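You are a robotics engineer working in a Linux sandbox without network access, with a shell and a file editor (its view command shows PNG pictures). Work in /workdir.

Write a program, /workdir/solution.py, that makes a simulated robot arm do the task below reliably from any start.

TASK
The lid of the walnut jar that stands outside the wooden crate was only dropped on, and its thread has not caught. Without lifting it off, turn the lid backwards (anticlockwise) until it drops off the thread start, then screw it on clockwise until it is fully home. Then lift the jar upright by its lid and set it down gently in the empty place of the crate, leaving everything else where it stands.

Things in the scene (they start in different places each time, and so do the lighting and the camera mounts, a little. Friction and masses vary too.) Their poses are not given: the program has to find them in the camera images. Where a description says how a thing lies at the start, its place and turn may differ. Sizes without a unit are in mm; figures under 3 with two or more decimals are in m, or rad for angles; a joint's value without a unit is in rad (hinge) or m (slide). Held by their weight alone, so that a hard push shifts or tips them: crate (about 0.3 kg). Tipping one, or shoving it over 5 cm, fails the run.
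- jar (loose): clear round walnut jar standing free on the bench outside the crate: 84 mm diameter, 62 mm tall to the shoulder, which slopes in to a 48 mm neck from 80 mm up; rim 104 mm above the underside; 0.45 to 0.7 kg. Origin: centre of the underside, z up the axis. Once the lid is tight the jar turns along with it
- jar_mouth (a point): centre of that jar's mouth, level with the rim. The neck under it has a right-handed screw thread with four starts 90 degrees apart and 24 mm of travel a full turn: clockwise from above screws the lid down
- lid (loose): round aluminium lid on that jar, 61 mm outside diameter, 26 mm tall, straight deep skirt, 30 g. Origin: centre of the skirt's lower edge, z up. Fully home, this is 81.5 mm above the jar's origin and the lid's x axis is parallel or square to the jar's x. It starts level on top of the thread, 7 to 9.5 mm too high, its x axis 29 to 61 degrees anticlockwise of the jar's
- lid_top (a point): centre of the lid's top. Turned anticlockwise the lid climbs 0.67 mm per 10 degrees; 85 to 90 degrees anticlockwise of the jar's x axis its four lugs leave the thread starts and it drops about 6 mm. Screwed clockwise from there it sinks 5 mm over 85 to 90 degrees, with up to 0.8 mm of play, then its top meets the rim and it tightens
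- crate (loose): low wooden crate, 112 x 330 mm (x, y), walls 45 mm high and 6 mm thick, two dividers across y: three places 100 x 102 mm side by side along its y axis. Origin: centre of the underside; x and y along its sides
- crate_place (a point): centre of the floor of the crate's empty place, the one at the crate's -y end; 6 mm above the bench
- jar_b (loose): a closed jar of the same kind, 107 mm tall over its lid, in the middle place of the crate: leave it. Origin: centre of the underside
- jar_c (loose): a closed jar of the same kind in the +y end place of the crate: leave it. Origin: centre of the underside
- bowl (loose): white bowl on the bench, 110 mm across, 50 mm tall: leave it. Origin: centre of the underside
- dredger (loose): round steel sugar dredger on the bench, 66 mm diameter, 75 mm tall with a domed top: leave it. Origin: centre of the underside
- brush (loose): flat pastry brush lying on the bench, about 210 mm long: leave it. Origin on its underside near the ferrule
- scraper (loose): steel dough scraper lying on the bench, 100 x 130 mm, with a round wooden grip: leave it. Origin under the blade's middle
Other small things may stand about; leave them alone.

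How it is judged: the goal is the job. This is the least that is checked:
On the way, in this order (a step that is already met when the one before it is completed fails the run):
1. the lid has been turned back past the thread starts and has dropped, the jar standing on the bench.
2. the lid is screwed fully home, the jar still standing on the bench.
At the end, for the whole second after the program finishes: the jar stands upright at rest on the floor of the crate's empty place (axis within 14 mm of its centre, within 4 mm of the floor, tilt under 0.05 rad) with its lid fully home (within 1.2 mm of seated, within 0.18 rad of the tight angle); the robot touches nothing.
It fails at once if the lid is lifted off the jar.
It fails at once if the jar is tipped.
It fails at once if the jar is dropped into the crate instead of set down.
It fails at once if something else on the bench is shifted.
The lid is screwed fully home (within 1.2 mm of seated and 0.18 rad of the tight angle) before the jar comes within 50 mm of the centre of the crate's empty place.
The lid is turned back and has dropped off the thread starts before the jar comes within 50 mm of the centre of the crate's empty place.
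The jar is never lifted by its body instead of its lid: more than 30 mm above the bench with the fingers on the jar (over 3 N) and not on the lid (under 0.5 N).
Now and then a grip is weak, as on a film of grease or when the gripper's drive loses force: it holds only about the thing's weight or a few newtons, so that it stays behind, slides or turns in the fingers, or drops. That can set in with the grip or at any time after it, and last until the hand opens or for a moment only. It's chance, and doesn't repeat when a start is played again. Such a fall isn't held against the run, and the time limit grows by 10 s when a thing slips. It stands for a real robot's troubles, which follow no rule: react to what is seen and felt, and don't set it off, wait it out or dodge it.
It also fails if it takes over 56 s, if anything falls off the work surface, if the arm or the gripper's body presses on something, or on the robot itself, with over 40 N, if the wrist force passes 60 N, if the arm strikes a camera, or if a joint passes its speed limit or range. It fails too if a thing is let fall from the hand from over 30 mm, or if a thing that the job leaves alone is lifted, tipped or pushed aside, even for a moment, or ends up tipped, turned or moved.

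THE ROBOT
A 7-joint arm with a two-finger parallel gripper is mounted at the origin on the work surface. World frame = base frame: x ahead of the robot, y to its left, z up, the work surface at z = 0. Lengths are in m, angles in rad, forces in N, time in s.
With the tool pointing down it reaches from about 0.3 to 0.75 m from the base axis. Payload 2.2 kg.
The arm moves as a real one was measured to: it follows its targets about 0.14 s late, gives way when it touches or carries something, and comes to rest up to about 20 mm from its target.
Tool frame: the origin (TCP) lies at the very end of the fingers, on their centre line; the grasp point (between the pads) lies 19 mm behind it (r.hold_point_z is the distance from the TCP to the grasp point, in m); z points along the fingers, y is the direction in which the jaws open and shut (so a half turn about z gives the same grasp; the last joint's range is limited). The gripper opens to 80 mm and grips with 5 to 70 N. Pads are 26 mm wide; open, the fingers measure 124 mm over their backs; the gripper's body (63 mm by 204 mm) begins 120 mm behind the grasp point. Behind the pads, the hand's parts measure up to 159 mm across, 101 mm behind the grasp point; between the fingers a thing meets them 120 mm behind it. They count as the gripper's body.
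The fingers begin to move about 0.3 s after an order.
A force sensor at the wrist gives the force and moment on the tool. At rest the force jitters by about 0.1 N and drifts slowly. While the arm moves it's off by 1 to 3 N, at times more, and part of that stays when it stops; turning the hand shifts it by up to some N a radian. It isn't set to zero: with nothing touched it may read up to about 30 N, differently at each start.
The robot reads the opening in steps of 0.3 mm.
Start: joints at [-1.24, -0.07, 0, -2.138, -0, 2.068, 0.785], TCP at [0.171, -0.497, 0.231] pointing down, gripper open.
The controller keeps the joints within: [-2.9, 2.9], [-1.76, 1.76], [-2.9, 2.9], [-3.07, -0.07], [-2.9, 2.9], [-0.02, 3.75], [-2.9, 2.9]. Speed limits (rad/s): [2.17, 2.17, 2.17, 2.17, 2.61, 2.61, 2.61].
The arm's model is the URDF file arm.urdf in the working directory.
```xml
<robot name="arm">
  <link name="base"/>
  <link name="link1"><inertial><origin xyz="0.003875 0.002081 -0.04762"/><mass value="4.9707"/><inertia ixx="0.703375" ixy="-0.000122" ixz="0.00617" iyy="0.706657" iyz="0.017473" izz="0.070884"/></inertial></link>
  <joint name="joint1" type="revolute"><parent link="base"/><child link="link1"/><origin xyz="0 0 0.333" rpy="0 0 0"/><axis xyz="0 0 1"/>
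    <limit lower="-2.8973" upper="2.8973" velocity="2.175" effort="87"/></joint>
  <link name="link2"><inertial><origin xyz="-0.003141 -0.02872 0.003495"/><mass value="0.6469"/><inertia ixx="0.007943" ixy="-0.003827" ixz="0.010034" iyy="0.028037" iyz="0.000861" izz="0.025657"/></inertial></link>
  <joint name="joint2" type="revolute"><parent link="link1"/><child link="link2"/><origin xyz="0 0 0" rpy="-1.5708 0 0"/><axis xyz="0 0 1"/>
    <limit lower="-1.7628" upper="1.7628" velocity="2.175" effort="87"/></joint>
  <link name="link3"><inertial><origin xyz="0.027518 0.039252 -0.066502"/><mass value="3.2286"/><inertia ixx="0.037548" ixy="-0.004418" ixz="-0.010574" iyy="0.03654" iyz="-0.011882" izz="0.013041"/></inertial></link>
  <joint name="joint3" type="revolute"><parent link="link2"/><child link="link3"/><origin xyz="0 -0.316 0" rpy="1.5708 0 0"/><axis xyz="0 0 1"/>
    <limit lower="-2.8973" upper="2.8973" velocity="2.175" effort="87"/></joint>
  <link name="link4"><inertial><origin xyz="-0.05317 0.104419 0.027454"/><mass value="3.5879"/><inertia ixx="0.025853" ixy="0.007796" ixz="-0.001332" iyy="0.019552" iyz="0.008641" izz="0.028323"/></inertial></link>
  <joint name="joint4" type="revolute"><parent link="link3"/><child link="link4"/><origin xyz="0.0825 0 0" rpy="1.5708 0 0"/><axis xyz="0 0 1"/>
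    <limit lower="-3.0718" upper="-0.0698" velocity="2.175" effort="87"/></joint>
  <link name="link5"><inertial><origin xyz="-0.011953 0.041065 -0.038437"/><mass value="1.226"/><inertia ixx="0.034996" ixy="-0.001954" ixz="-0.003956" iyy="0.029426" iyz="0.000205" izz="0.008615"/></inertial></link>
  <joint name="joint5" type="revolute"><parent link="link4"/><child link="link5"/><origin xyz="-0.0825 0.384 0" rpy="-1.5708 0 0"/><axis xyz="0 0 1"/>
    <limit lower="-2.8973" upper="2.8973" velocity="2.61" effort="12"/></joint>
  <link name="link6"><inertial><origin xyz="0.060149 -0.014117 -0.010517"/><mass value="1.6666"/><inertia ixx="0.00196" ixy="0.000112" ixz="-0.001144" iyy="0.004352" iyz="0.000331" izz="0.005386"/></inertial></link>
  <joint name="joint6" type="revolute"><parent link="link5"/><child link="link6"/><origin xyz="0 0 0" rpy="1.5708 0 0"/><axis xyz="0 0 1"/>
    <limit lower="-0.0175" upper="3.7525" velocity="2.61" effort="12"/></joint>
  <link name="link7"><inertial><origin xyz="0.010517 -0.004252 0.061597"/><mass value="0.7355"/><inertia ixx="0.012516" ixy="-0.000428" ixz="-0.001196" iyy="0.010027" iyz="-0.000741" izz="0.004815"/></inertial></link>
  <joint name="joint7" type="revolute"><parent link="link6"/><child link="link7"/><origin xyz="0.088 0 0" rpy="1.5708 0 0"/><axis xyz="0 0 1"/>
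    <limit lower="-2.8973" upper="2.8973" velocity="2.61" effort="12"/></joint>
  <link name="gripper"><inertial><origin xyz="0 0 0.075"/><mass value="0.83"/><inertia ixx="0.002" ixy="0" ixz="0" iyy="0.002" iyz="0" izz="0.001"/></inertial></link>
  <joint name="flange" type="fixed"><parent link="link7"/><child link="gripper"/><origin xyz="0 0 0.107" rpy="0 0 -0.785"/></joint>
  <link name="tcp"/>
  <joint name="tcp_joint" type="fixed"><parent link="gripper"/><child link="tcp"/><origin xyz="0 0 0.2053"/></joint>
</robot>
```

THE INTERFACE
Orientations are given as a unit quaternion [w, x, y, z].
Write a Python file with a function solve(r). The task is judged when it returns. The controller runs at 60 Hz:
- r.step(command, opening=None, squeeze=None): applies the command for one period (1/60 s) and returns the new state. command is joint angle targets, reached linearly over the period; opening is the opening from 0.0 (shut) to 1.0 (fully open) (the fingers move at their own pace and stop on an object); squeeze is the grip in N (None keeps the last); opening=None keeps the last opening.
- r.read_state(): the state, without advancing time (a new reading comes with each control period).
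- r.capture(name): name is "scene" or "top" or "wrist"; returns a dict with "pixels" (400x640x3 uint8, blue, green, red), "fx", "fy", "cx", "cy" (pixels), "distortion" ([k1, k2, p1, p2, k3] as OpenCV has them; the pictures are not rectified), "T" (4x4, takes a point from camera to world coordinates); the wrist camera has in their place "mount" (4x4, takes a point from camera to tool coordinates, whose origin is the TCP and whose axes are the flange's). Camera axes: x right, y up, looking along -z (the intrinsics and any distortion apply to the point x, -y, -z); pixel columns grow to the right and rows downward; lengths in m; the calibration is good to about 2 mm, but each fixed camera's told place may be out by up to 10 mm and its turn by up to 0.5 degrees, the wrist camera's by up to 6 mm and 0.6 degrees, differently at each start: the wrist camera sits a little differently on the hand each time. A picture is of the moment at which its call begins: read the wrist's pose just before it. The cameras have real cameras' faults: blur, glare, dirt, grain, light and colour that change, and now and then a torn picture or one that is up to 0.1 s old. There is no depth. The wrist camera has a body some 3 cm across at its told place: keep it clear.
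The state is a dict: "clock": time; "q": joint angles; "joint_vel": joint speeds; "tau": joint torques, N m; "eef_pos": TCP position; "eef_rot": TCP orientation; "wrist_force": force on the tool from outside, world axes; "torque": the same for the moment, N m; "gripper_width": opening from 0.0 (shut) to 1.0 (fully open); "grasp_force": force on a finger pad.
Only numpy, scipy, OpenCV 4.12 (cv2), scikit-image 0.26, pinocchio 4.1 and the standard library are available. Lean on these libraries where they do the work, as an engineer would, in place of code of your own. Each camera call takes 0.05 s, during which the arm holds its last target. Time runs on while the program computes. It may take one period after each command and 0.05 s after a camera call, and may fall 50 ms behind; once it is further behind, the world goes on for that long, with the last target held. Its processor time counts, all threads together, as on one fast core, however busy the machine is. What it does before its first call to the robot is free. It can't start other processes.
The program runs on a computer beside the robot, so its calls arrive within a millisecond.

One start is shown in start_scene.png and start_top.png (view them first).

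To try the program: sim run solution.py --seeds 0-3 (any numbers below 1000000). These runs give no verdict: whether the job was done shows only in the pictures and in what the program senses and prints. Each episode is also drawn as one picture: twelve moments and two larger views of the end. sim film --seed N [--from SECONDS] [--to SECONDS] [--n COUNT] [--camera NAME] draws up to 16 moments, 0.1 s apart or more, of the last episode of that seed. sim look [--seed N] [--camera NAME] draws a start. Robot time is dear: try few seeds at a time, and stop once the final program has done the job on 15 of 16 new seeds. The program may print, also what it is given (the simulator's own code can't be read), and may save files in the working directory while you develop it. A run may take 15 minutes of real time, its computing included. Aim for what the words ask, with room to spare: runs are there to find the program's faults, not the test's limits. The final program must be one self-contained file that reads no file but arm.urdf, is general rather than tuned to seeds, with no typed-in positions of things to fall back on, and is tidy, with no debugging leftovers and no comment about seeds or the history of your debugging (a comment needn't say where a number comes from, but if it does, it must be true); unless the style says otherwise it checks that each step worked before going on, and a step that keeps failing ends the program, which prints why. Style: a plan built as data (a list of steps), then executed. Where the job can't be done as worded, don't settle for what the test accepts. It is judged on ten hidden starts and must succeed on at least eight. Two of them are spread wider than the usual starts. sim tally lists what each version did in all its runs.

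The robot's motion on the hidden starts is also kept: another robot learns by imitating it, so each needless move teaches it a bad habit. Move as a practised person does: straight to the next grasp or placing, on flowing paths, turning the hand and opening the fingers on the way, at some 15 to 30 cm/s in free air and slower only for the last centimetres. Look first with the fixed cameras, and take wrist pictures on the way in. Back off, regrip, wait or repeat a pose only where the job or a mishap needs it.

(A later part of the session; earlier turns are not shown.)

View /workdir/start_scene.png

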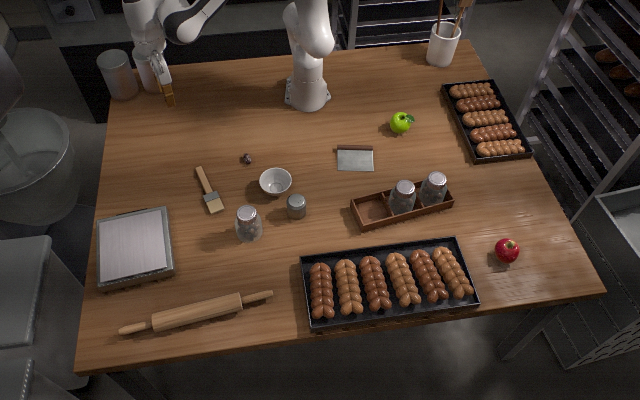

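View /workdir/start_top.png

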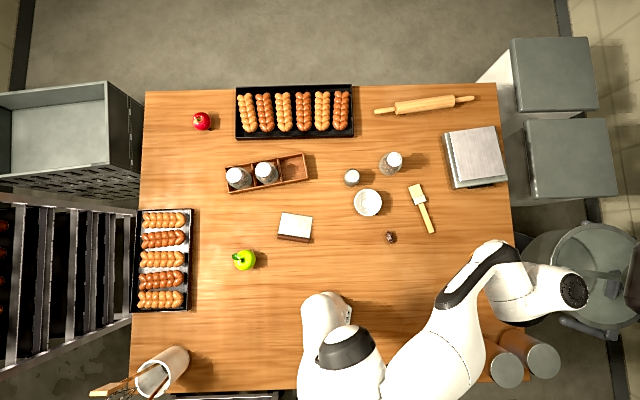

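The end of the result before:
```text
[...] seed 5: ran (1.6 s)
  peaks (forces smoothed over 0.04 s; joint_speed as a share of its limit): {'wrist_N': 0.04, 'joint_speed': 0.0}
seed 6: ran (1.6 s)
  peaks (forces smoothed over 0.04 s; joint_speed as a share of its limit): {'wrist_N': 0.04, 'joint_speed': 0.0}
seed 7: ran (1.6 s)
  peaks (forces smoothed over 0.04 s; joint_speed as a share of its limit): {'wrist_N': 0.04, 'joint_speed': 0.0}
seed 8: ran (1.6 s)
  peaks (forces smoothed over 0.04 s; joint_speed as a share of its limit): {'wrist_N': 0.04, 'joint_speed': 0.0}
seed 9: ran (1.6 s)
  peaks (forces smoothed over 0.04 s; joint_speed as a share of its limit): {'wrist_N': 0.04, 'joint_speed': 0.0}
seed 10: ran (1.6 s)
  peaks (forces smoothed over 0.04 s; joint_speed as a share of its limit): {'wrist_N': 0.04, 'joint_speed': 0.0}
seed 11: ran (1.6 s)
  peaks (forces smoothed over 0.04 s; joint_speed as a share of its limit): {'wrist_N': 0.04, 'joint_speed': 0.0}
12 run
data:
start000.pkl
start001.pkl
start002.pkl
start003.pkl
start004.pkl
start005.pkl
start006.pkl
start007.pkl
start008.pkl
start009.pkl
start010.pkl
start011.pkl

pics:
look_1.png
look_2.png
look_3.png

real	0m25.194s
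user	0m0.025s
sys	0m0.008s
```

```bash
cd /workdir; cat > dev/ortho.py <<'E'
import pickle,glob,cv2,numpy as np
def proj(c,P):
    T=c['T'];p=(P-T[:3,3])@T[:3,:3]
    return np.stack([c['fx']*p[...,0]/-p[...,2]+c['cx'],c['fy']*p[...,1]/p[...,2]+c['cy']],-1)
def ortho(c,z,res=0.0015):
    X,Y=np.meshgrid(np.arange(0.75,0.3,-res),np.arange(0.45,-0.45,-res),indexing='ij')
    uv=proj(c,np.stack([X,Y,X*0+z],-1)).astype('f')
    return cv2.remap(c['pixels'],uv[...,0],uv[...,1],cv2.INTER_CUBIC)
if __name__=='__main__':
  for cam in ('top','scene'):
    ims=[ortho(pickle.load(open(f,'rb'))[cam][0],0.115) for f in sorted(glob.glob('data/start*'))]
    cv2.imwrite(f'dev/{cam}.png',np.vstack([np.hstack(ims[i:i+3]) for i in range(0,12,3)]))
E
python3 dev/ortho.py
```

View /workdir/dev/top.png

View /workdir/dev/scene.png

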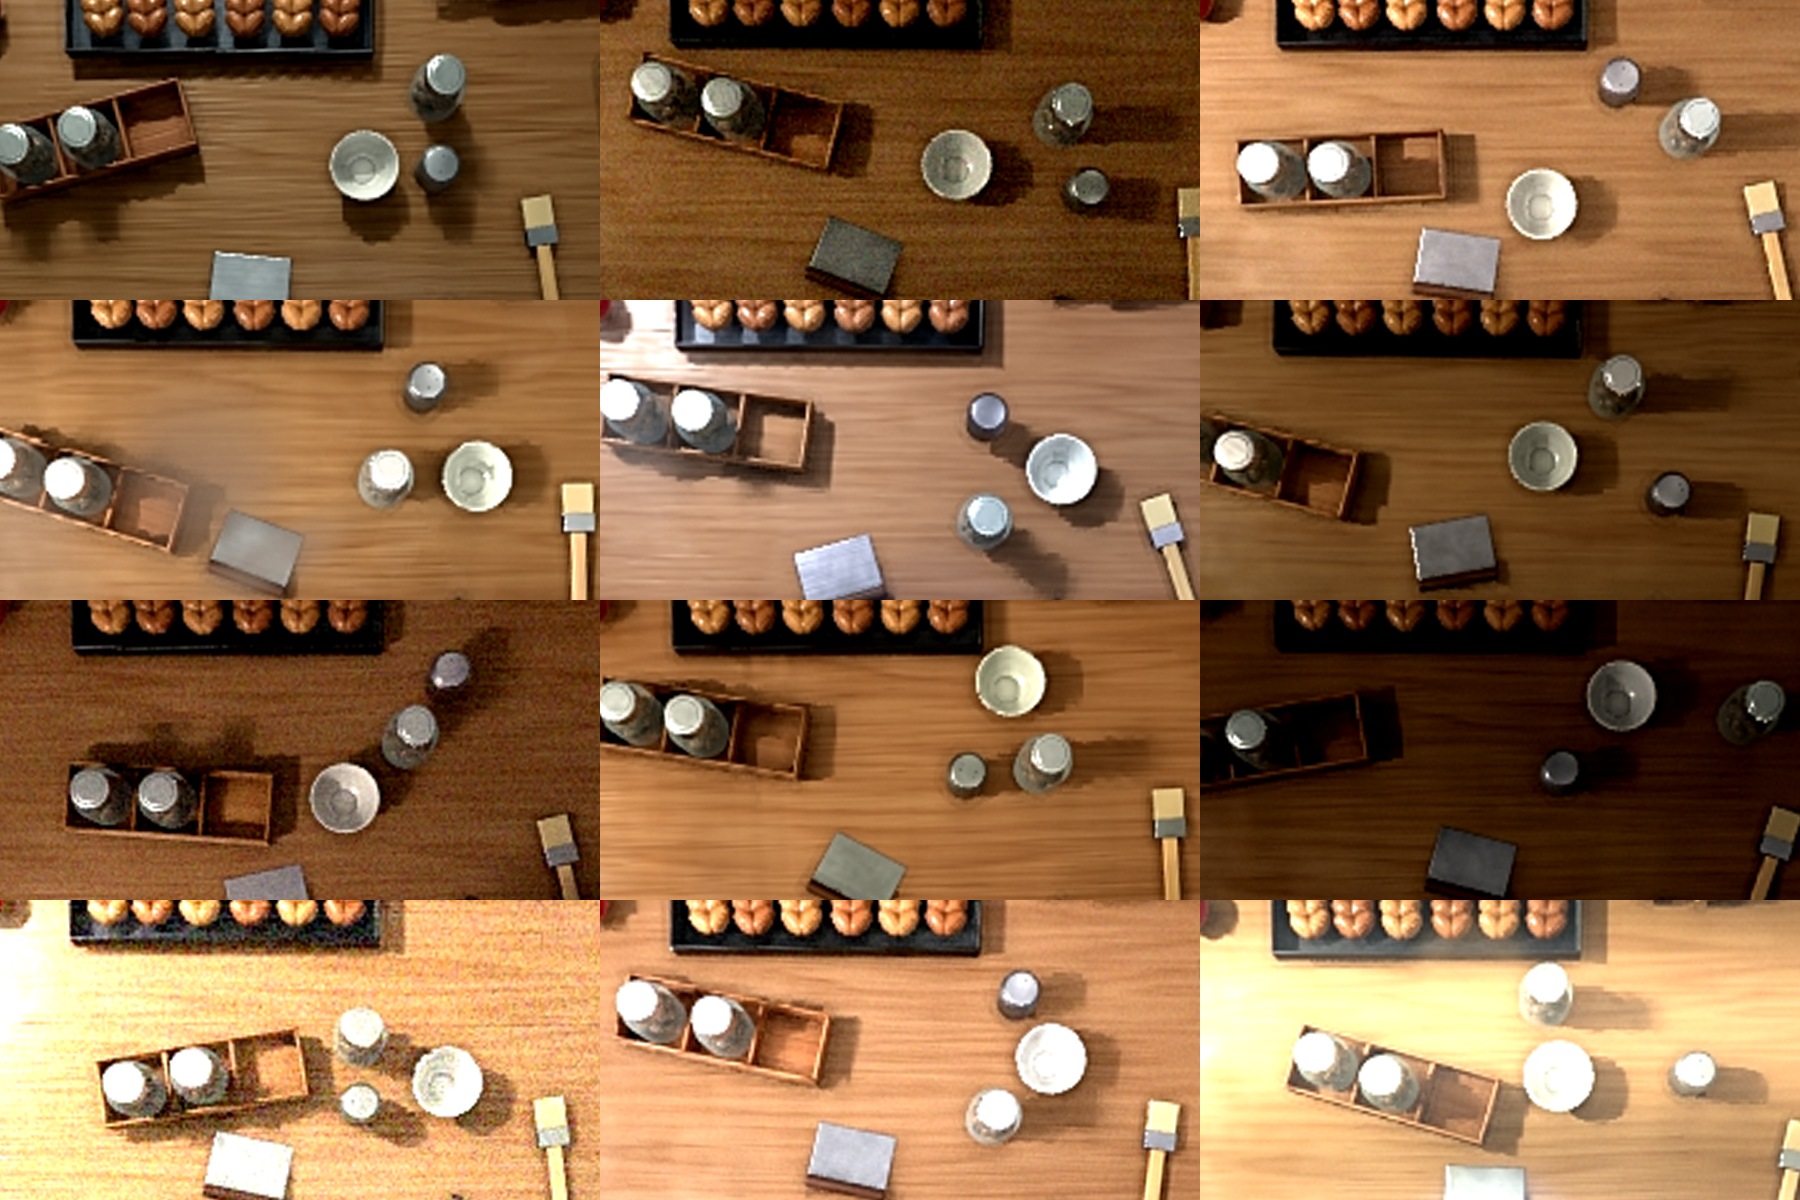

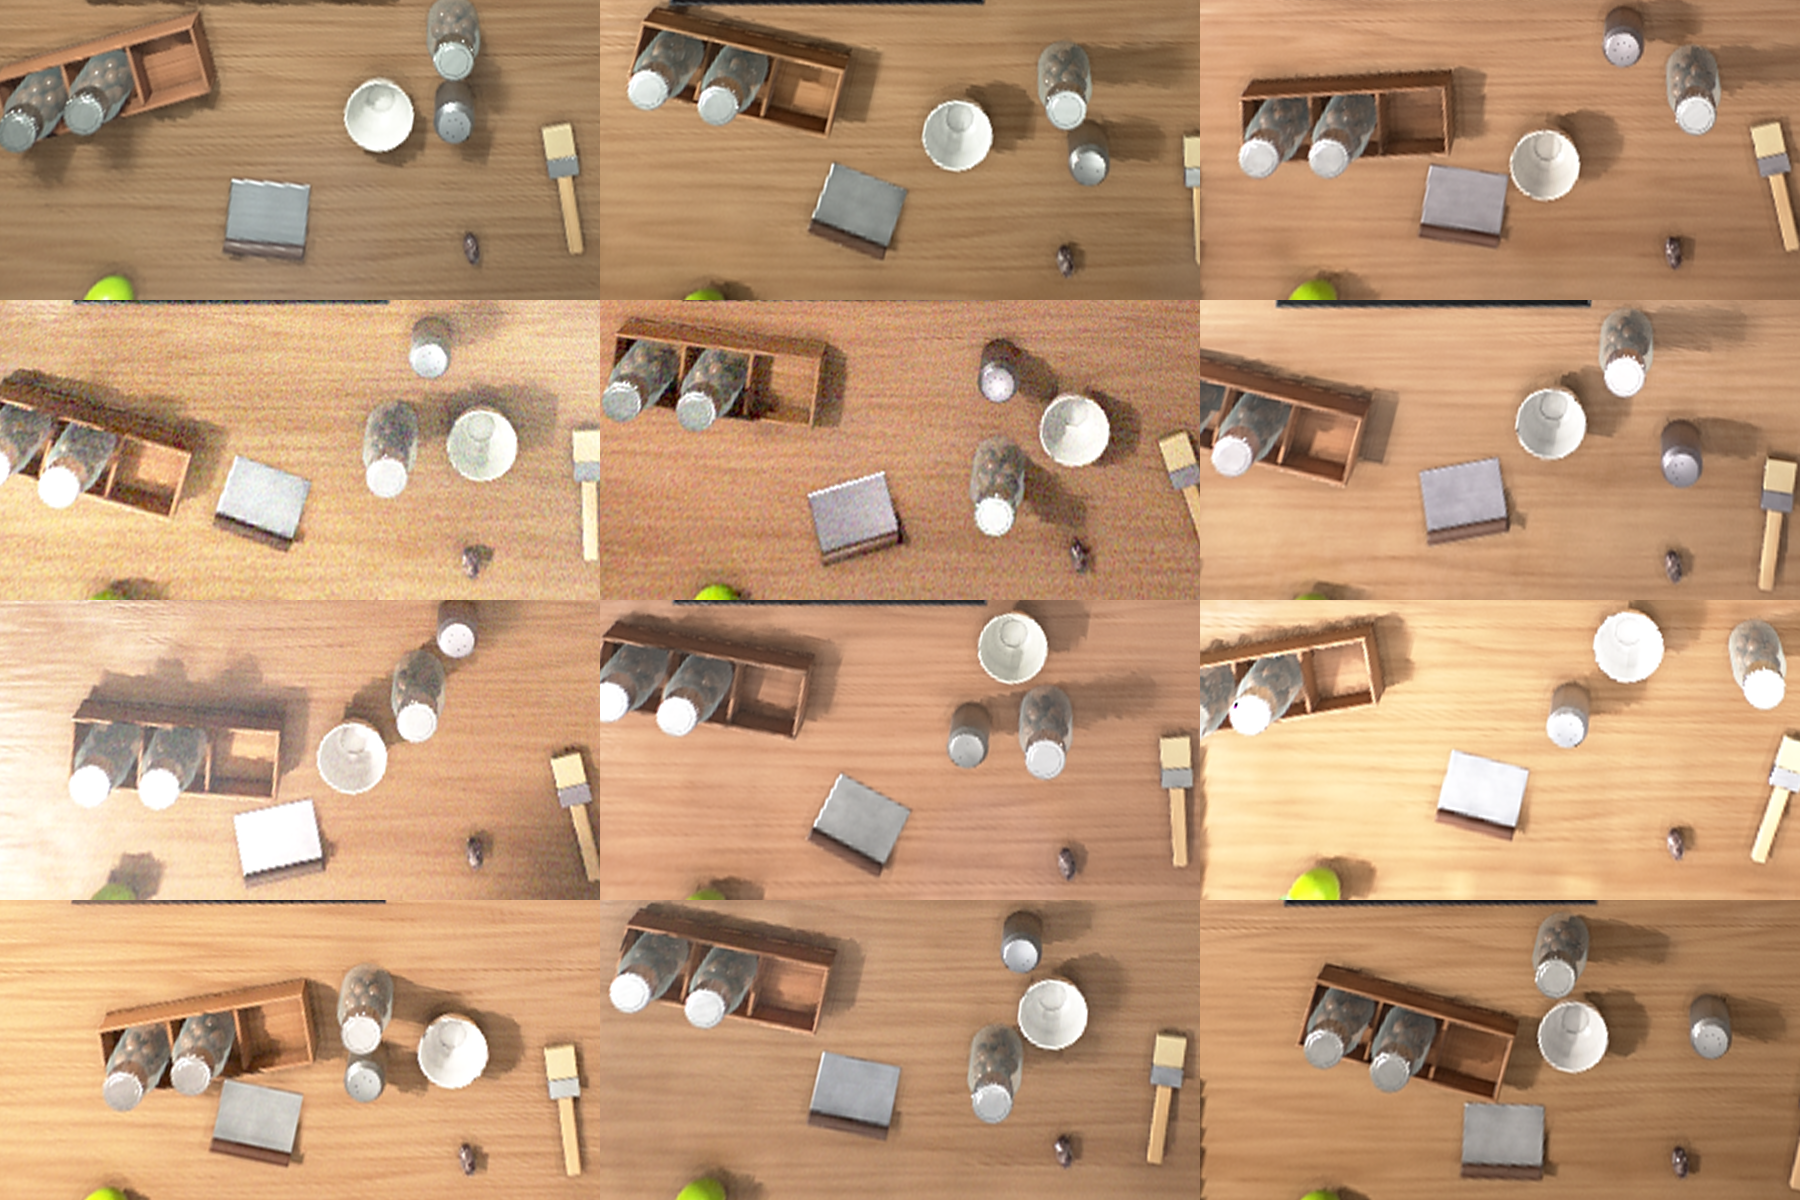

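```bash
cd /workdir; cat > dev/v1.py <<'E'
import pickle,glob,cv2,numpy as np
from ortho import *
D=[pickle.load(open(f,'rb')) for f in sorted(glob.glob('data/start*'))]
for cam in ('top','scene'):
    ims=[]
    for d in D:
        im=cv2.GaussianBlur(ortho(d[cam][0],0.115).astype('f'),(0,0),1.5)
        g=(im[...,0]+4)/(im[...,2]+4)
        m=np.median(g)
        ims.append(np.clip((g-m)/(1-m)*160+60,0,255).astype('uint8'))
    cv2.imwrite(f'dev/{cam}.png',np.vstack([np.hstack(ims[i:i+3]) for i in range(0,12,3)]))
ims=[d['wrist'][0]['pixels'][200:] for d in D]
cv2.imwrite(f'dev/wrist.png',np.vstack([np.hstack(ims[i:i+3]) for i in range(0,12,3)]))
for d in D: print(d['wrist'][0]['mount'][:3,3], d['top'][0]['T'][:3,3], d['scene'][0]['T'][:3,3], d['state']['wrist_force'].round(1), d['state']['torque'].round(3))
E
python3 dev/v1.py
```

View /workdir/dev/top.png

View /workdir/dev/scene.png

View /workdir/dev/wrist.png

```text
[ 0.08066748 -0.00130643 -0.18525442] [ 0.27576671 -0.00316865  1.21626357] [ 1.39698204 -0.21616925  1.38308325] [ 0.9 -5.7 -2.6] [ 0.017 -0.009  0.013]
[ 0.08066679 -0.00130372 -0.18525617] [ 0.27709222 -0.03374025  1.22197868] [ 1.38234004 -0.20862476  1.37703619] [-0.2 -2.2 -8.7] [ 0.049 -0.128  0.03 ]
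[ 0.08066728 -0.0013052  -0.18525415] [ 0.30553194 -0.0370064   1.25404481] [ 1.40064882 -0.20793149  1.37800702] [ 2.9 -0.   0.2] [-0.004 -0.039  0.02 ]
[ 0.08066744 -0.00130609 -0.1852542 ] [ 0.28135426 -0.02535456  1.23755183] [ 1.41110074 -0.23808571  1.38647604] [  3.1   6.1 -10.2] [ 0.2   -0.011  0.054]
[ 0.08066676 -0.00130337 -0.18525591] [ 0.28168306 -0.02542149  1.24716023] [ 1.42518279 -0.21436919  1.38139019] [ 1.4 -7.1 -1.4] [-0.485 -0.052 -0.214]
[ 0.08066771 -0.00130756 -0.18525427] [ 0.29327661 -0.03292489  1.23830048] [ 1.42372107 -0.21849444  1.37571925] [-7.1 -0.6 -2.1] [-0.025  0.19   0.06 ]
[ 0.08066748 -0.00130622 -0.1852541 ] [ 0.27172467 -0.01952352  1.21674001] [ 1.41409771 -0.2067567   1.39086933] [-3.2  8.1  0.9] [ 0.25   0.125 -0.232]
[ 0.0806679  -0.00130799 -0.18525328] [ 0.25962352 -0.02607852  1.22577355] [ 1.38519154 -0.22833245  1.35915794] [ 1.7 -5.7  0.6] [-0.138 -0.044 -0.047]
[ 0.08066684 -0.00130351 -0.18525538] [ 0.27772657 -0.01287294  1.25397115] [ 1.41280209 -0.19667096  1.37778056] [-0.1  0.3  5.1] [ 0.085 -0.022 -0.001]
[ 0.0806669  -0.00130554 -0.18525849] [ 0.29511476 -0.02803867  1.23514615] [ 1.37986665 -0.21586081  1.38787285] [-3.2 -2.1 -4.5] [-0.064  0.017  0.04 ]
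[ 0.08066733 -0.00130612 -0.18525526] [ 0.27449508 -0.03456258  1.23789717] [ 1.42183304 -0.22118112  1.36292082] [ 2.  10.5  6.1] [-0.123  0.239 -0.372]
[ 0.08066718 -0.0013055  -0.18525565] [ 0.28701429 -0.02396191  1.25212445] [ 1.39226177 -0.22207079  1.39133022] [-4.7  3.  -3.6] [ 0.021 -0.001 -0.027]
```

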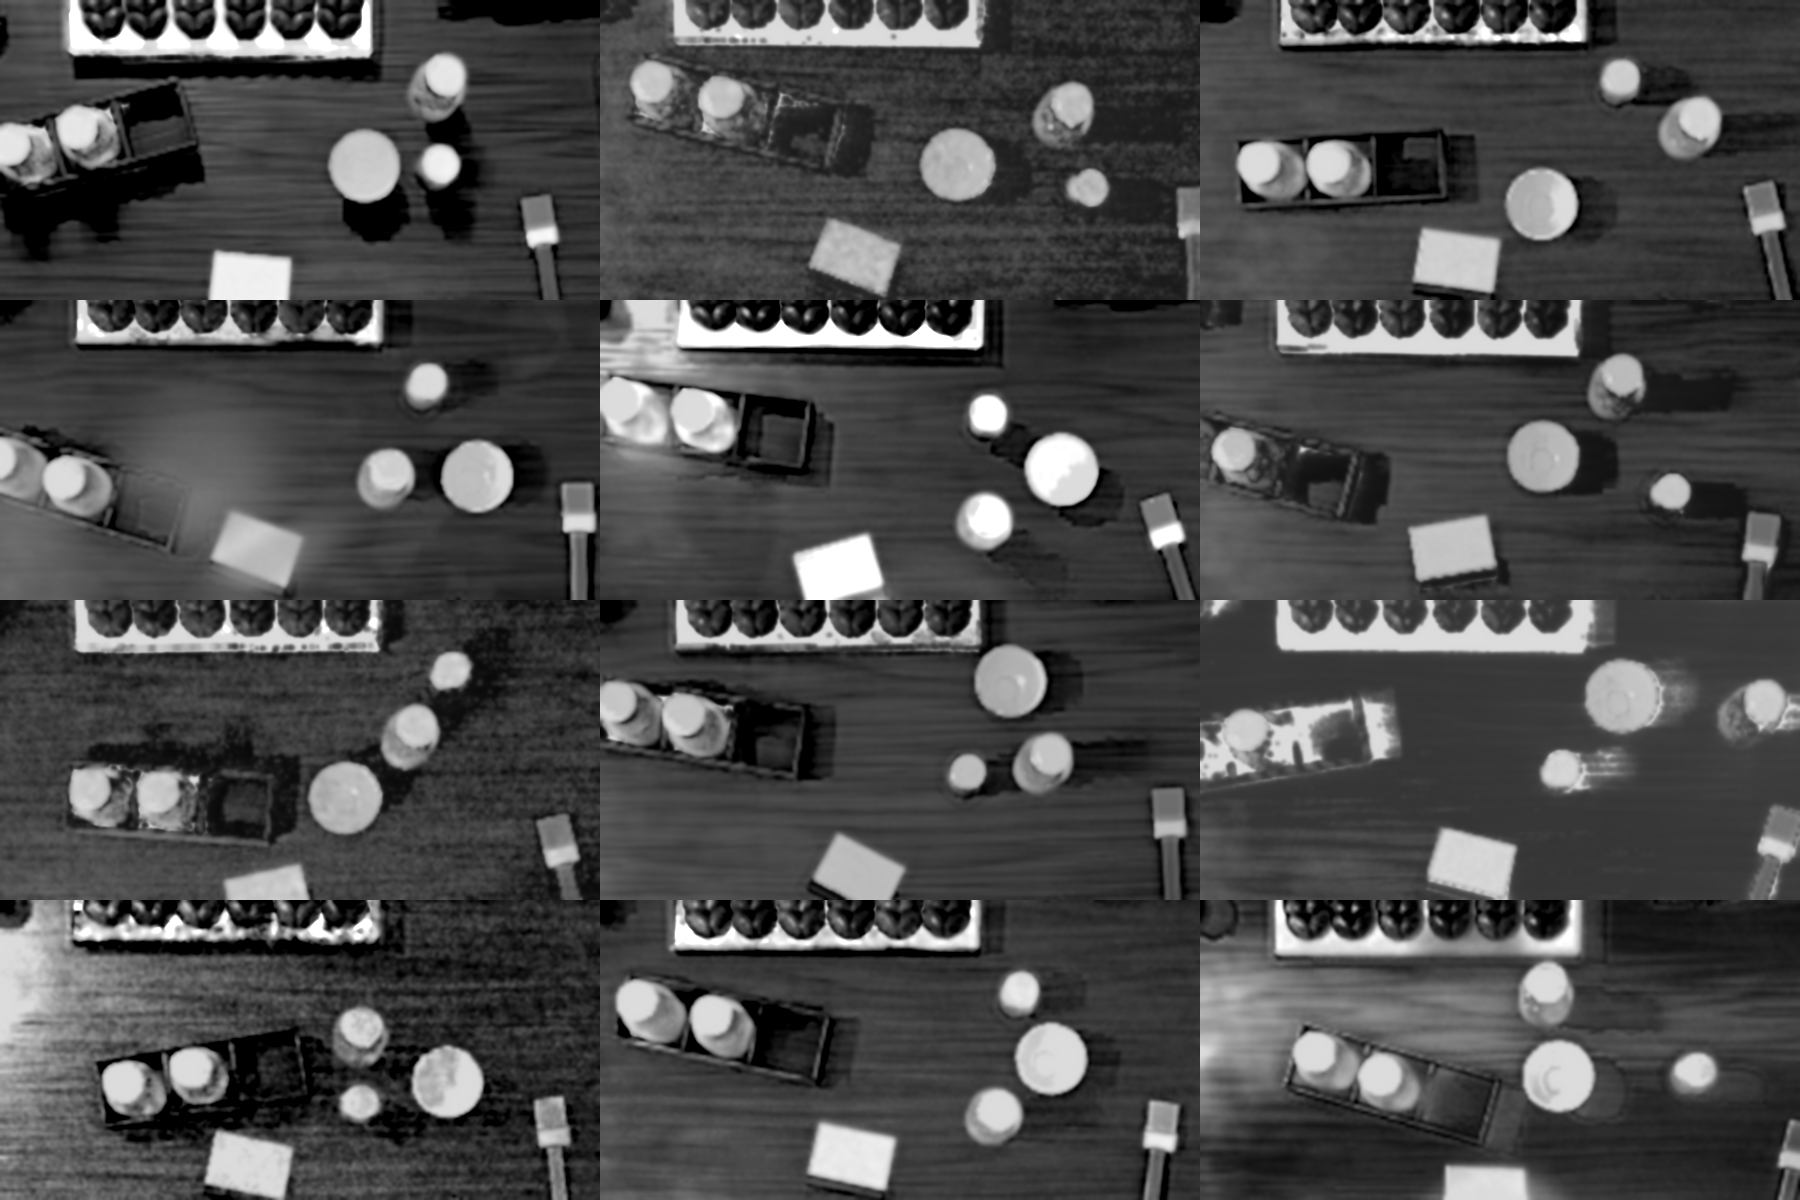

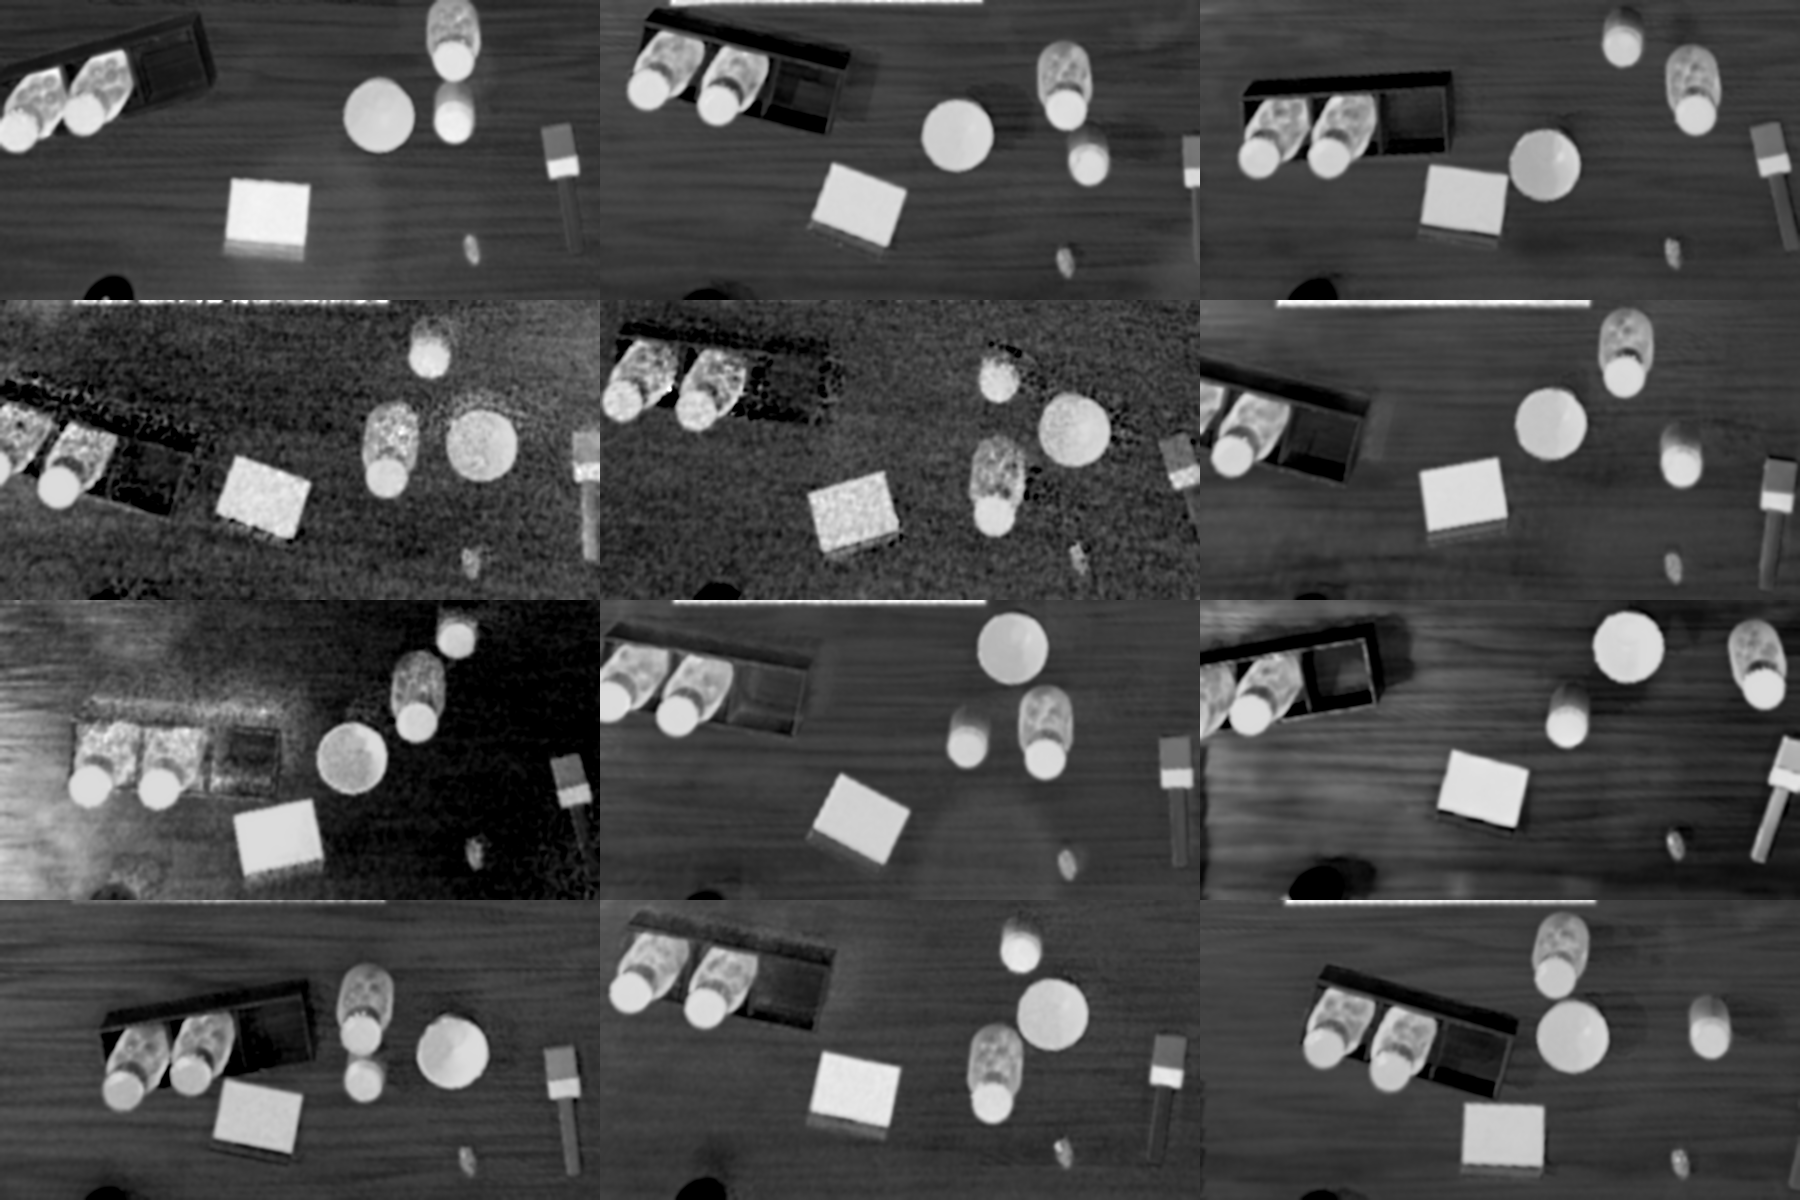

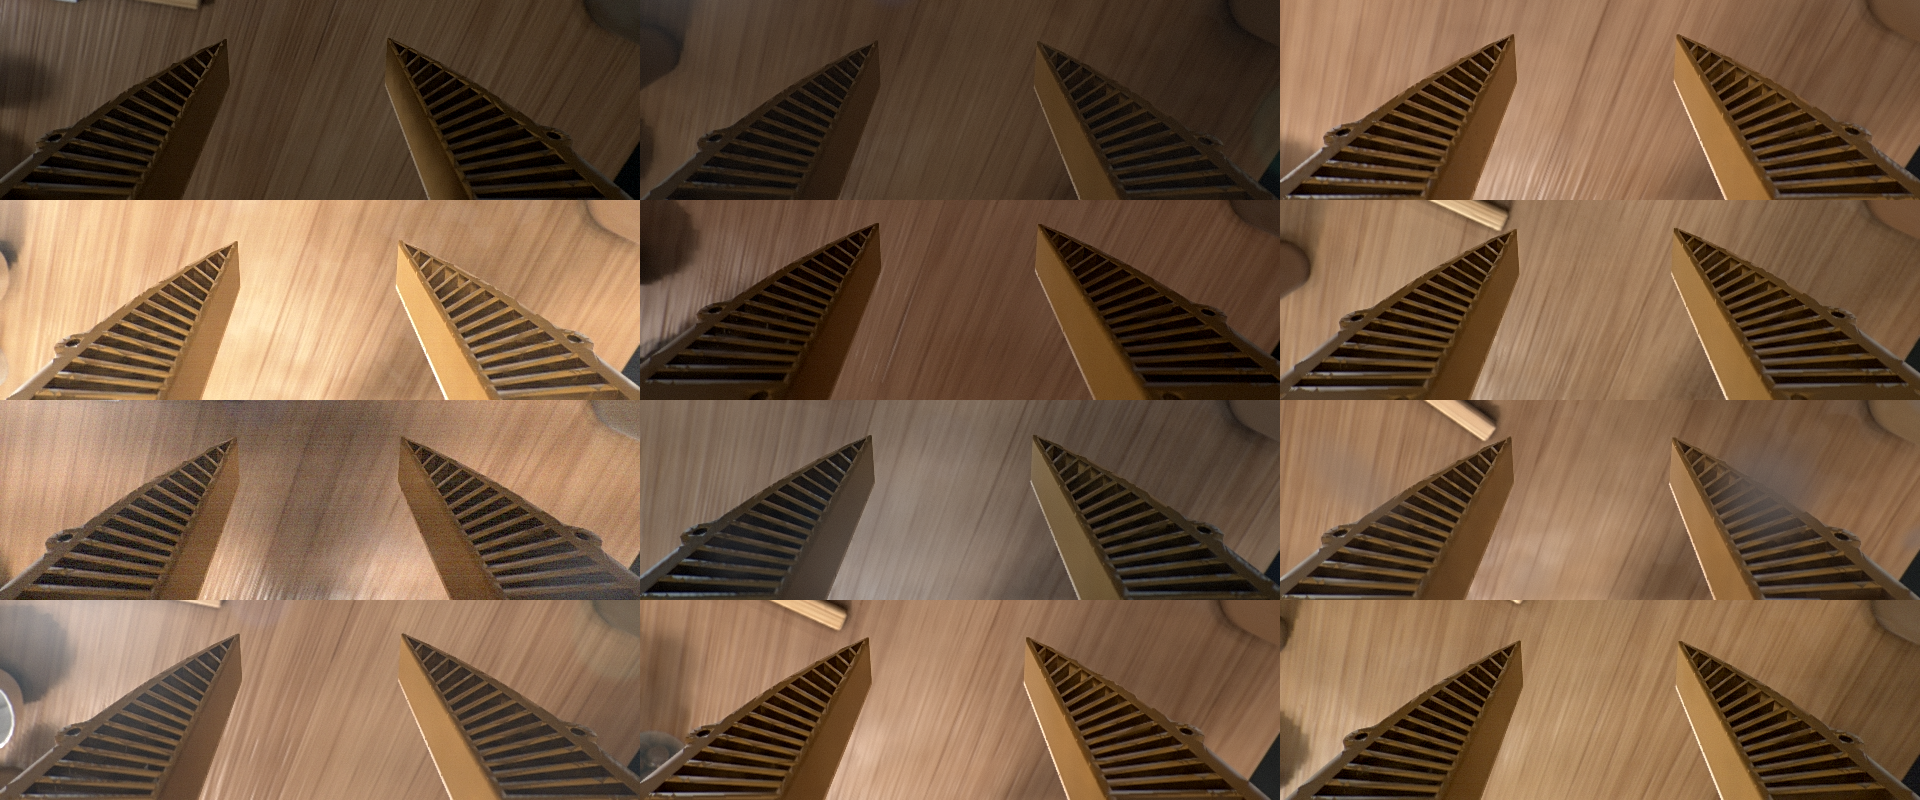

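```bash
cd /workdir; cat > dev/coarse.py <<'E'
import numpy as np, cv2
from scipy import ndimage
cv2.setNumThreads(1)
JAR=[(0.0,0.040),(0.062,0.042),(0.114,0.0305)]
DREDGER=[(0.0,0.031),(0.062,0.033),(0.075,0.02)]
BOWL=[(0.0,0.025),(0.05,0.055)]
class View:
    def __init__(s,shot,pose=None):
        s.img=shot['pixels'].astype(np.float32); s.T=shot['T'] if pose is None else pose
        s.f=np.array([shot['fx'],shot['fy']]); s.c=np.array([shot['cx'],shot['cy']]); s.d=np.asarray(shot['distortion'],float)
    def project(s,P):
        p=(P-s.T[:3,3])@s.T[:3,:3]
        x=p[...,0]/-p[...,2]; y=p[...,1]/p[...,2]
        if s.d.any():
            k1,k2,p1,p2,k3=s.d; r2=np.minimum(x*x+y*y,1.2); k=1+r2*(k1+r2*(k2+r2*k3))
            x,y=x*k+2*p1*x*y+p2*(r2+2*x*x), y*k+p1*(r2+2*y*y)+2*p2*x*y
        return np.stack([x,y],-1)*s.f+s.c
def sample(img,uv):
    m=uv.reshape(-1,uv.shape[-2],2).astype(np.float32)
    return cv2.remap(img,m,None,cv2.INTER_LINEAR,borderMode=cv2.BORDER_REPLICATE).reshape(uv.shape[:-1]+img.shape[2:])
def lift(xy,z): return np.concatenate([xy,np.full(xy.shape[:-1]+(1,),z,xy.dtype)],-1)
STEP=0.005
GRID=np.stack(np.meshgrid(np.arange(0.25,0.80,STEP),np.arange(-0.55,0.55,STEP),indexing='ij'),-1).astype(np.float32)
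def greyness(v):
    im=cv2.GaussianBlur(v.img,(0,0),0.8)
    g=(im[...,0]+1)/(im[...,2]+5)
    wood=np.median(sample(g,v.project(lift(GRID[::4,::4],0))))
    return np.clip((g-wood)/max(1-wood,0.2),-0.2,1)
A=np.linspace(0,2*np.pi,20,endpoint=False); DIRS=np.stack([np.cos(A),np.sin(A)],-1).astype(np.float32)
def outline_score(v,g,rings,xy):
    cam=v.T[:3,3]; 
    z,r=np.array(rings).T; k=cam[2]/(cam[2]-z)
    cen=cam[:2]+(xy[:,None]-cam[:2])*k[:,None]
    best=(cen@DIRS.T+(r*k)[:,None]).argmax(1)
    edge=np.take_along_axis(cen,best[...,None],1)+(r*k)[best][...,None]*DIRS
    gi,go=(sample(g,v.project(lift(edge+o*DIRS,0))) for o in (-0.006,0.006))
    return np.clip(gi-go,-0.1,0.35).mean(1)/0.35
def maps(v,shapes):
    g=greyness(v)
    out=[]
    for rings in shapes:
        top=sample(cv2.blur(g,(7,7)),v.project(lift(GRID,rings[-1][0])))
        m=top>0.4
        S=np.zeros(GRID.shape[:2],np.float32); S[m]=outline_score(v,g,rings,GRID[m]); out.append(S)
    return out
if __name__=='__main__':
    import pickle,glob,time
    for f in sorted(glob.glob('data/start*')):
        d=pickle.load(open(f,'rb')); t=time.process_time()
        M=[maps(View(d[n][0]),[JAR,DREDGER,BOWL]) for n in ('top','scene')]
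        print(f,time.process_time()-t)
        W=[[ndimage.maximum_filter(m,9) for m in mm] for mm in M]
        S=M[0][0]+W[1][0]
        for i in range(7):
            a=np.unravel_index(S.argmax(),S.shape)
            print('  ',GRID[a].round(3),S[a].round(2),[[float(round(w[a],2)) for w in ww].__repr__()[:0]+' '.join('%.2f'%w[a] for w in ww) for ww in W])
            S[np.linalg.norm(GRID-GRID[a],axis=-1)<0.07]=0
E
python3 dev/coarse.py
```

```text
data/start000.pkl 0.16661904300000008
   [ 0.64 -0.22] 1.88 ['0.88 0.70 0.56', '1.00 0.58 0.54']
   [0.56 0.34] 1.84 ['0.98 0.67 0.64', '0.86 0.55 0.54']
   [0.54 0.44] 1.64 ['0.87 0.58 0.61', '0.77 0.61 0.53']
   [ 0.505 -0.12 ] 1.08 ['0.59 0.52 1.00', '0.49 0.64 0.78']
   [ 0.66 -0.55] 1.06 ['0.55 0.56 0.51', '0.50 0.47 0.42']
   [0.75  0.335] 0.77 ['0.47 0.51 0.39', '0.30 0.54 0.34']
   [0.76 0.13] 0.75 ['0.41 0.49 0.31', '0.55 0.45 0.28']
data/start001.pkl 0.050086314000000076
   [ 0.595 -0.255] 1.88 ['0.89 0.64 0.60', '0.99 0.48 0.57']
   [0.605 0.27 ] 1.55 ['0.75 0.69 0.62', '0.82 0.61 0.49']
   [0.63 0.38] 1.47 ['0.58 0.69 0.41', '0.89 0.60 0.53']
   [ 0.515 -0.1  ] 1.09 ['0.58 0.54 1.00', '0.53 0.67 1.00']
   [0.385 0.095] 0.8 ['0.67 0.56 0.59', '0.14 0.81 0.61']
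   [ 0.48  -0.275] 0.8 ['0.33 0.67 0.24', '0.51 0.47 0.28']
   [ 0.67 -0.55] 0.78 ['0.31 0.50 0.39', '0.47 0.50 0.45']
data/start002.pkl 0.0464928710000001
   [ 0.575 -0.3  ] 1.99 ['0.99 0.68 0.64', '1.00 0.49 0.54']
   [0.505 0.255] 1.85 ['0.97 0.82 0.58', '0.88 0.59 0.62']
   [0.505 0.37 ] 1.63 ['0.89 0.57 0.62', '0.75 0.62 0.55']
   [ 0.455 -0.085] 0.86 ['0.51 0.50 1.00', '0.37 0.70 0.94']
   [ 0.67 -0.55] 0.74 ['0.26 0.31 0.24', '0.49 0.51 0.36']
   [ 0.66  -0.175] 0.7 ['0.32 0.82 0.31', '0.44 0.59 0.31']
   [0.36 0.04] 0.66 ['0.66 0.55 0.64', '0.00 0.60 0.42']
data/start003.pkl 0.0577346620000001
   [ 0.495 -0.13 ] 1.99 ['0.99 0.94 0.55', '0.99 0.60 0.59']
   [0.485 0.355] 1.66 ['0.99 0.59 0.74', '0.67 0.37 0.42']
   [0.51 0.46] 1.45 ['0.71 0.54 0.53', '0.77 0.51 0.57']
   [ 0.485 -0.295] 1.31 ['0.66 0.52 1.00', '0.65 0.69 0.97']
   [ 0.665 -0.55 ] 0.85 ['0.44 0.59 0.50', '0.41 0.42 0.33']
   [ 0.655 -0.195] 0.78 ['0.32 0.89 0.35', '0.51 0.74 0.47']
   [ 0.4  -0.42] 0.73 ['0.33 0.41 0.16', '0.43 0.31 0.00']
data/start004.pkl 0.07673018899999984
   [ 0.425 -0.135] 1.91 ['1.00 0.91 0.47', '0.91 0.43 0.47']
   [0.585 0.315] 1.8 ['1.00 0.58 0.66', '0.80 0.66 0.62']
   [0.6  0.43] 1.69 ['0.91 0.60 0.55', '0.77 0.52 0.57']
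   [ 0.52 -0.24] 1.19 ['0.66 0.53 1.00', '0.54 0.67 1.00']
   [0.355 0.07 ] 0.95 ['0.61 0.52 0.67', '0.34 0.73 0.60']
   [ 0.605 -0.145] 0.75 ['0.43 0.90 0.32', '0.44 0.54 0.33']
   [ 0.66 -0.55] 0.68 ['0.34 0.55 0.43', '0.34 0.39 0.28']
data/start005.pkl 0.047257860999999846
   [ 0.64 -0.18] 1.85 ['0.87 0.66 0.52', '0.98 0.53 0.54']
   [0.53  0.405] 1.4 ['0.65 0.73 0.41', '0.75 0.61 0.53']
   [0.55 0.5 ] 1.29 ['0.57 0.41 0.31', '0.72 0.64 0.49']
   [ 0.525 -0.085] 1.0 ['0.57 0.54 1.00', '0.43 0.70 1.00']
   [ 0.655 -0.55 ] 0.9 ['0.44 0.55 0.46', '0.46 0.51 0.34']
   [0.39 0.05] 0.89 ['0.70 0.55 0.59', '0.19 0.73 0.63']
   [ 0.475 -0.25 ] 0.61 ['0.35 0.65 0.24', '0.38 0.62 0.31']
data/start006.pkl 0.08310041000000012
   [ 0.565 -0.175] 1.97 ['1.00 0.80 0.60', '0.97 0.57 0.53']
   [0.465 0.215] 1.52 ['0.91 0.90 0.57', '0.61 0.60 0.55']
   [0.47 0.32] 1.45 ['0.86 0.63 0.51', '0.59 0.55 0.54']
   [ 0.465 -0.09 ] 0.99 ['0.52 0.48 1.00', '0.47 0.70 1.00']
   [0.32 0.03] 0.73 ['0.66 0.55 0.60', '0.25 0.75 0.67']
   [ 0.665 -0.55 ] 0.71 ['0.29 0.39 0.40', '0.43 0.44 0.39']
   [ 0.67 -0.22] 0.58 ['0.28 0.72 0.29', '0.43 0.60 0.32']
data/start007.pkl 0.051903264000000116
   [ 0.52  -0.225] 1.94 ['0.96 0.74 0.58', '0.98 0.53 0.54']
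   [0.585 0.33 ] 1.88 ['0.96 0.61 0.77', '0.92 0.61 0.58']
   [0.6  0.43] 1.47 ['0.67 0.59 0.50', '0.80 0.64 0.55']
   [ 0.645 -0.18 ] 1.32 ['0.77 0.57 1.00', '0.56 0.63 1.00']
   [ 0.66  -0.525] 0.73 ['0.23 0.39 0.29', '0.50 0.51 0.42']
   [0.355 0.09 ] 0.71 ['0.67 0.53 0.60', '0.05 0.80 0.63']
   [0.33  0.505] 0.66 ['0.34 0.44 0.00', '0.32 0.00 0.00']
data/start008.pkl 0.05222857000000003
   [ 0.6   -0.395] 1.8 ['0.80 0.57 0.52', '1.00 0.59 0.50']
   [0.56  0.385] 1.46 ['0.60 0.57 0.43', '0.86 0.61 0.53']
   [0.525 0.495] 1.35 ['0.54 0.48 0.43', '0.82 0.57 0.42']
   [ 0.63  -0.175] 1.19 ['0.66 0.50 0.98', '0.54 0.61 1.00']
   [ 0.665 -0.545] 0.7 ['0.32 0.34 0.34', '0.38 0.50 0.32']
   [0.365 0.07 ] 0.67 ['0.67 0.55 0.62', '0.00 0.00 0.13']
   [ 0.405 -0.42 ] 0.53 ['0.36 0.51 0.31', '0.19 0.17 0.21']
data/start009.pkl 0.07261268100000007
   [ 0.56  -0.095] 1.89 ['0.96 0.80 0.51', '0.93 0.48 0.48']
   [0.5  0.16] 1.77 ['1.00 0.91 0.56', '0.77 0.63 0.47']
   [0.475 0.265] 1.72 ['0.99 0.85 0.58', '0.74 0.47 0.41']
   [ 0.475 -0.245] 1.07 ['0.64 0.58 1.00', '0.43 0.72 1.00']
   [ 0.47 -0.09] 0.98 ['0.38 0.97 0.29', '0.60 0.64 0.41']
   [ 0.67 -0.55] 0.86 ['0.38 0.53 0.48', '0.50 0.52 0.45']
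   [0.39 0.1 ] 0.74 ['0.57 0.55 0.58', '0.44 0.75 0.57']
data/start010.pkl 0.06187631700000007
   [ 0.435 -0.145] 1.99 ['1.00 0.99 0.48', '0.99 0.46 0.49']
   [0.605 0.4  ] 1.81 ['0.96 0.55 0.74', '0.85 0.63 0.61']
   [0.58  0.285] 1.79 ['0.98 0.59 0.62', '0.81 0.68 0.58']
   [ 0.52  -0.245] 1.17 ['0.68 0.52 1.00', '0.48 0.68 1.00']
   [ 0.66 -0.55] 0.99 ['0.48 0.56 0.49', '0.50 0.49 0.44']
   [ 0.615 -0.17 ] 0.84 ['0.40 0.91 0.29', '0.45 0.60 0.30']
   [0.335 0.51 ] 0.74 ['0.40 0.31 0.00', '0.34 0.00 0.00']
data/start011.pkl 0.07765482300000004
   [ 0.63 -0.07] 1.87 ['0.93 0.63 0.53', '0.94 0.56 0.52']
   [0.49 0.18] 1.8 ['0.98 0.82 0.54', '0.82 0.60 0.62']
   [0.525 0.28 ] 1.58 ['0.87 0.60 0.58', '0.71 0.62 0.60']
   [ 0.49 -0.11] 0.99 ['0.54 0.56 1.00', '0.45 0.68 1.00']
   [ 0.75 -0.11] 0.85 ['0.42 0.53 0.26', '0.45 0.52 0.28']
   [ 0.655 -0.55 ] 0.83 ['0.50 0.55 0.49', '0.33 0.48 0.25']
   [ 0.52  -0.305] 0.77 ['0.41 0.98 0.33', '0.44 0.81 0.37']
```

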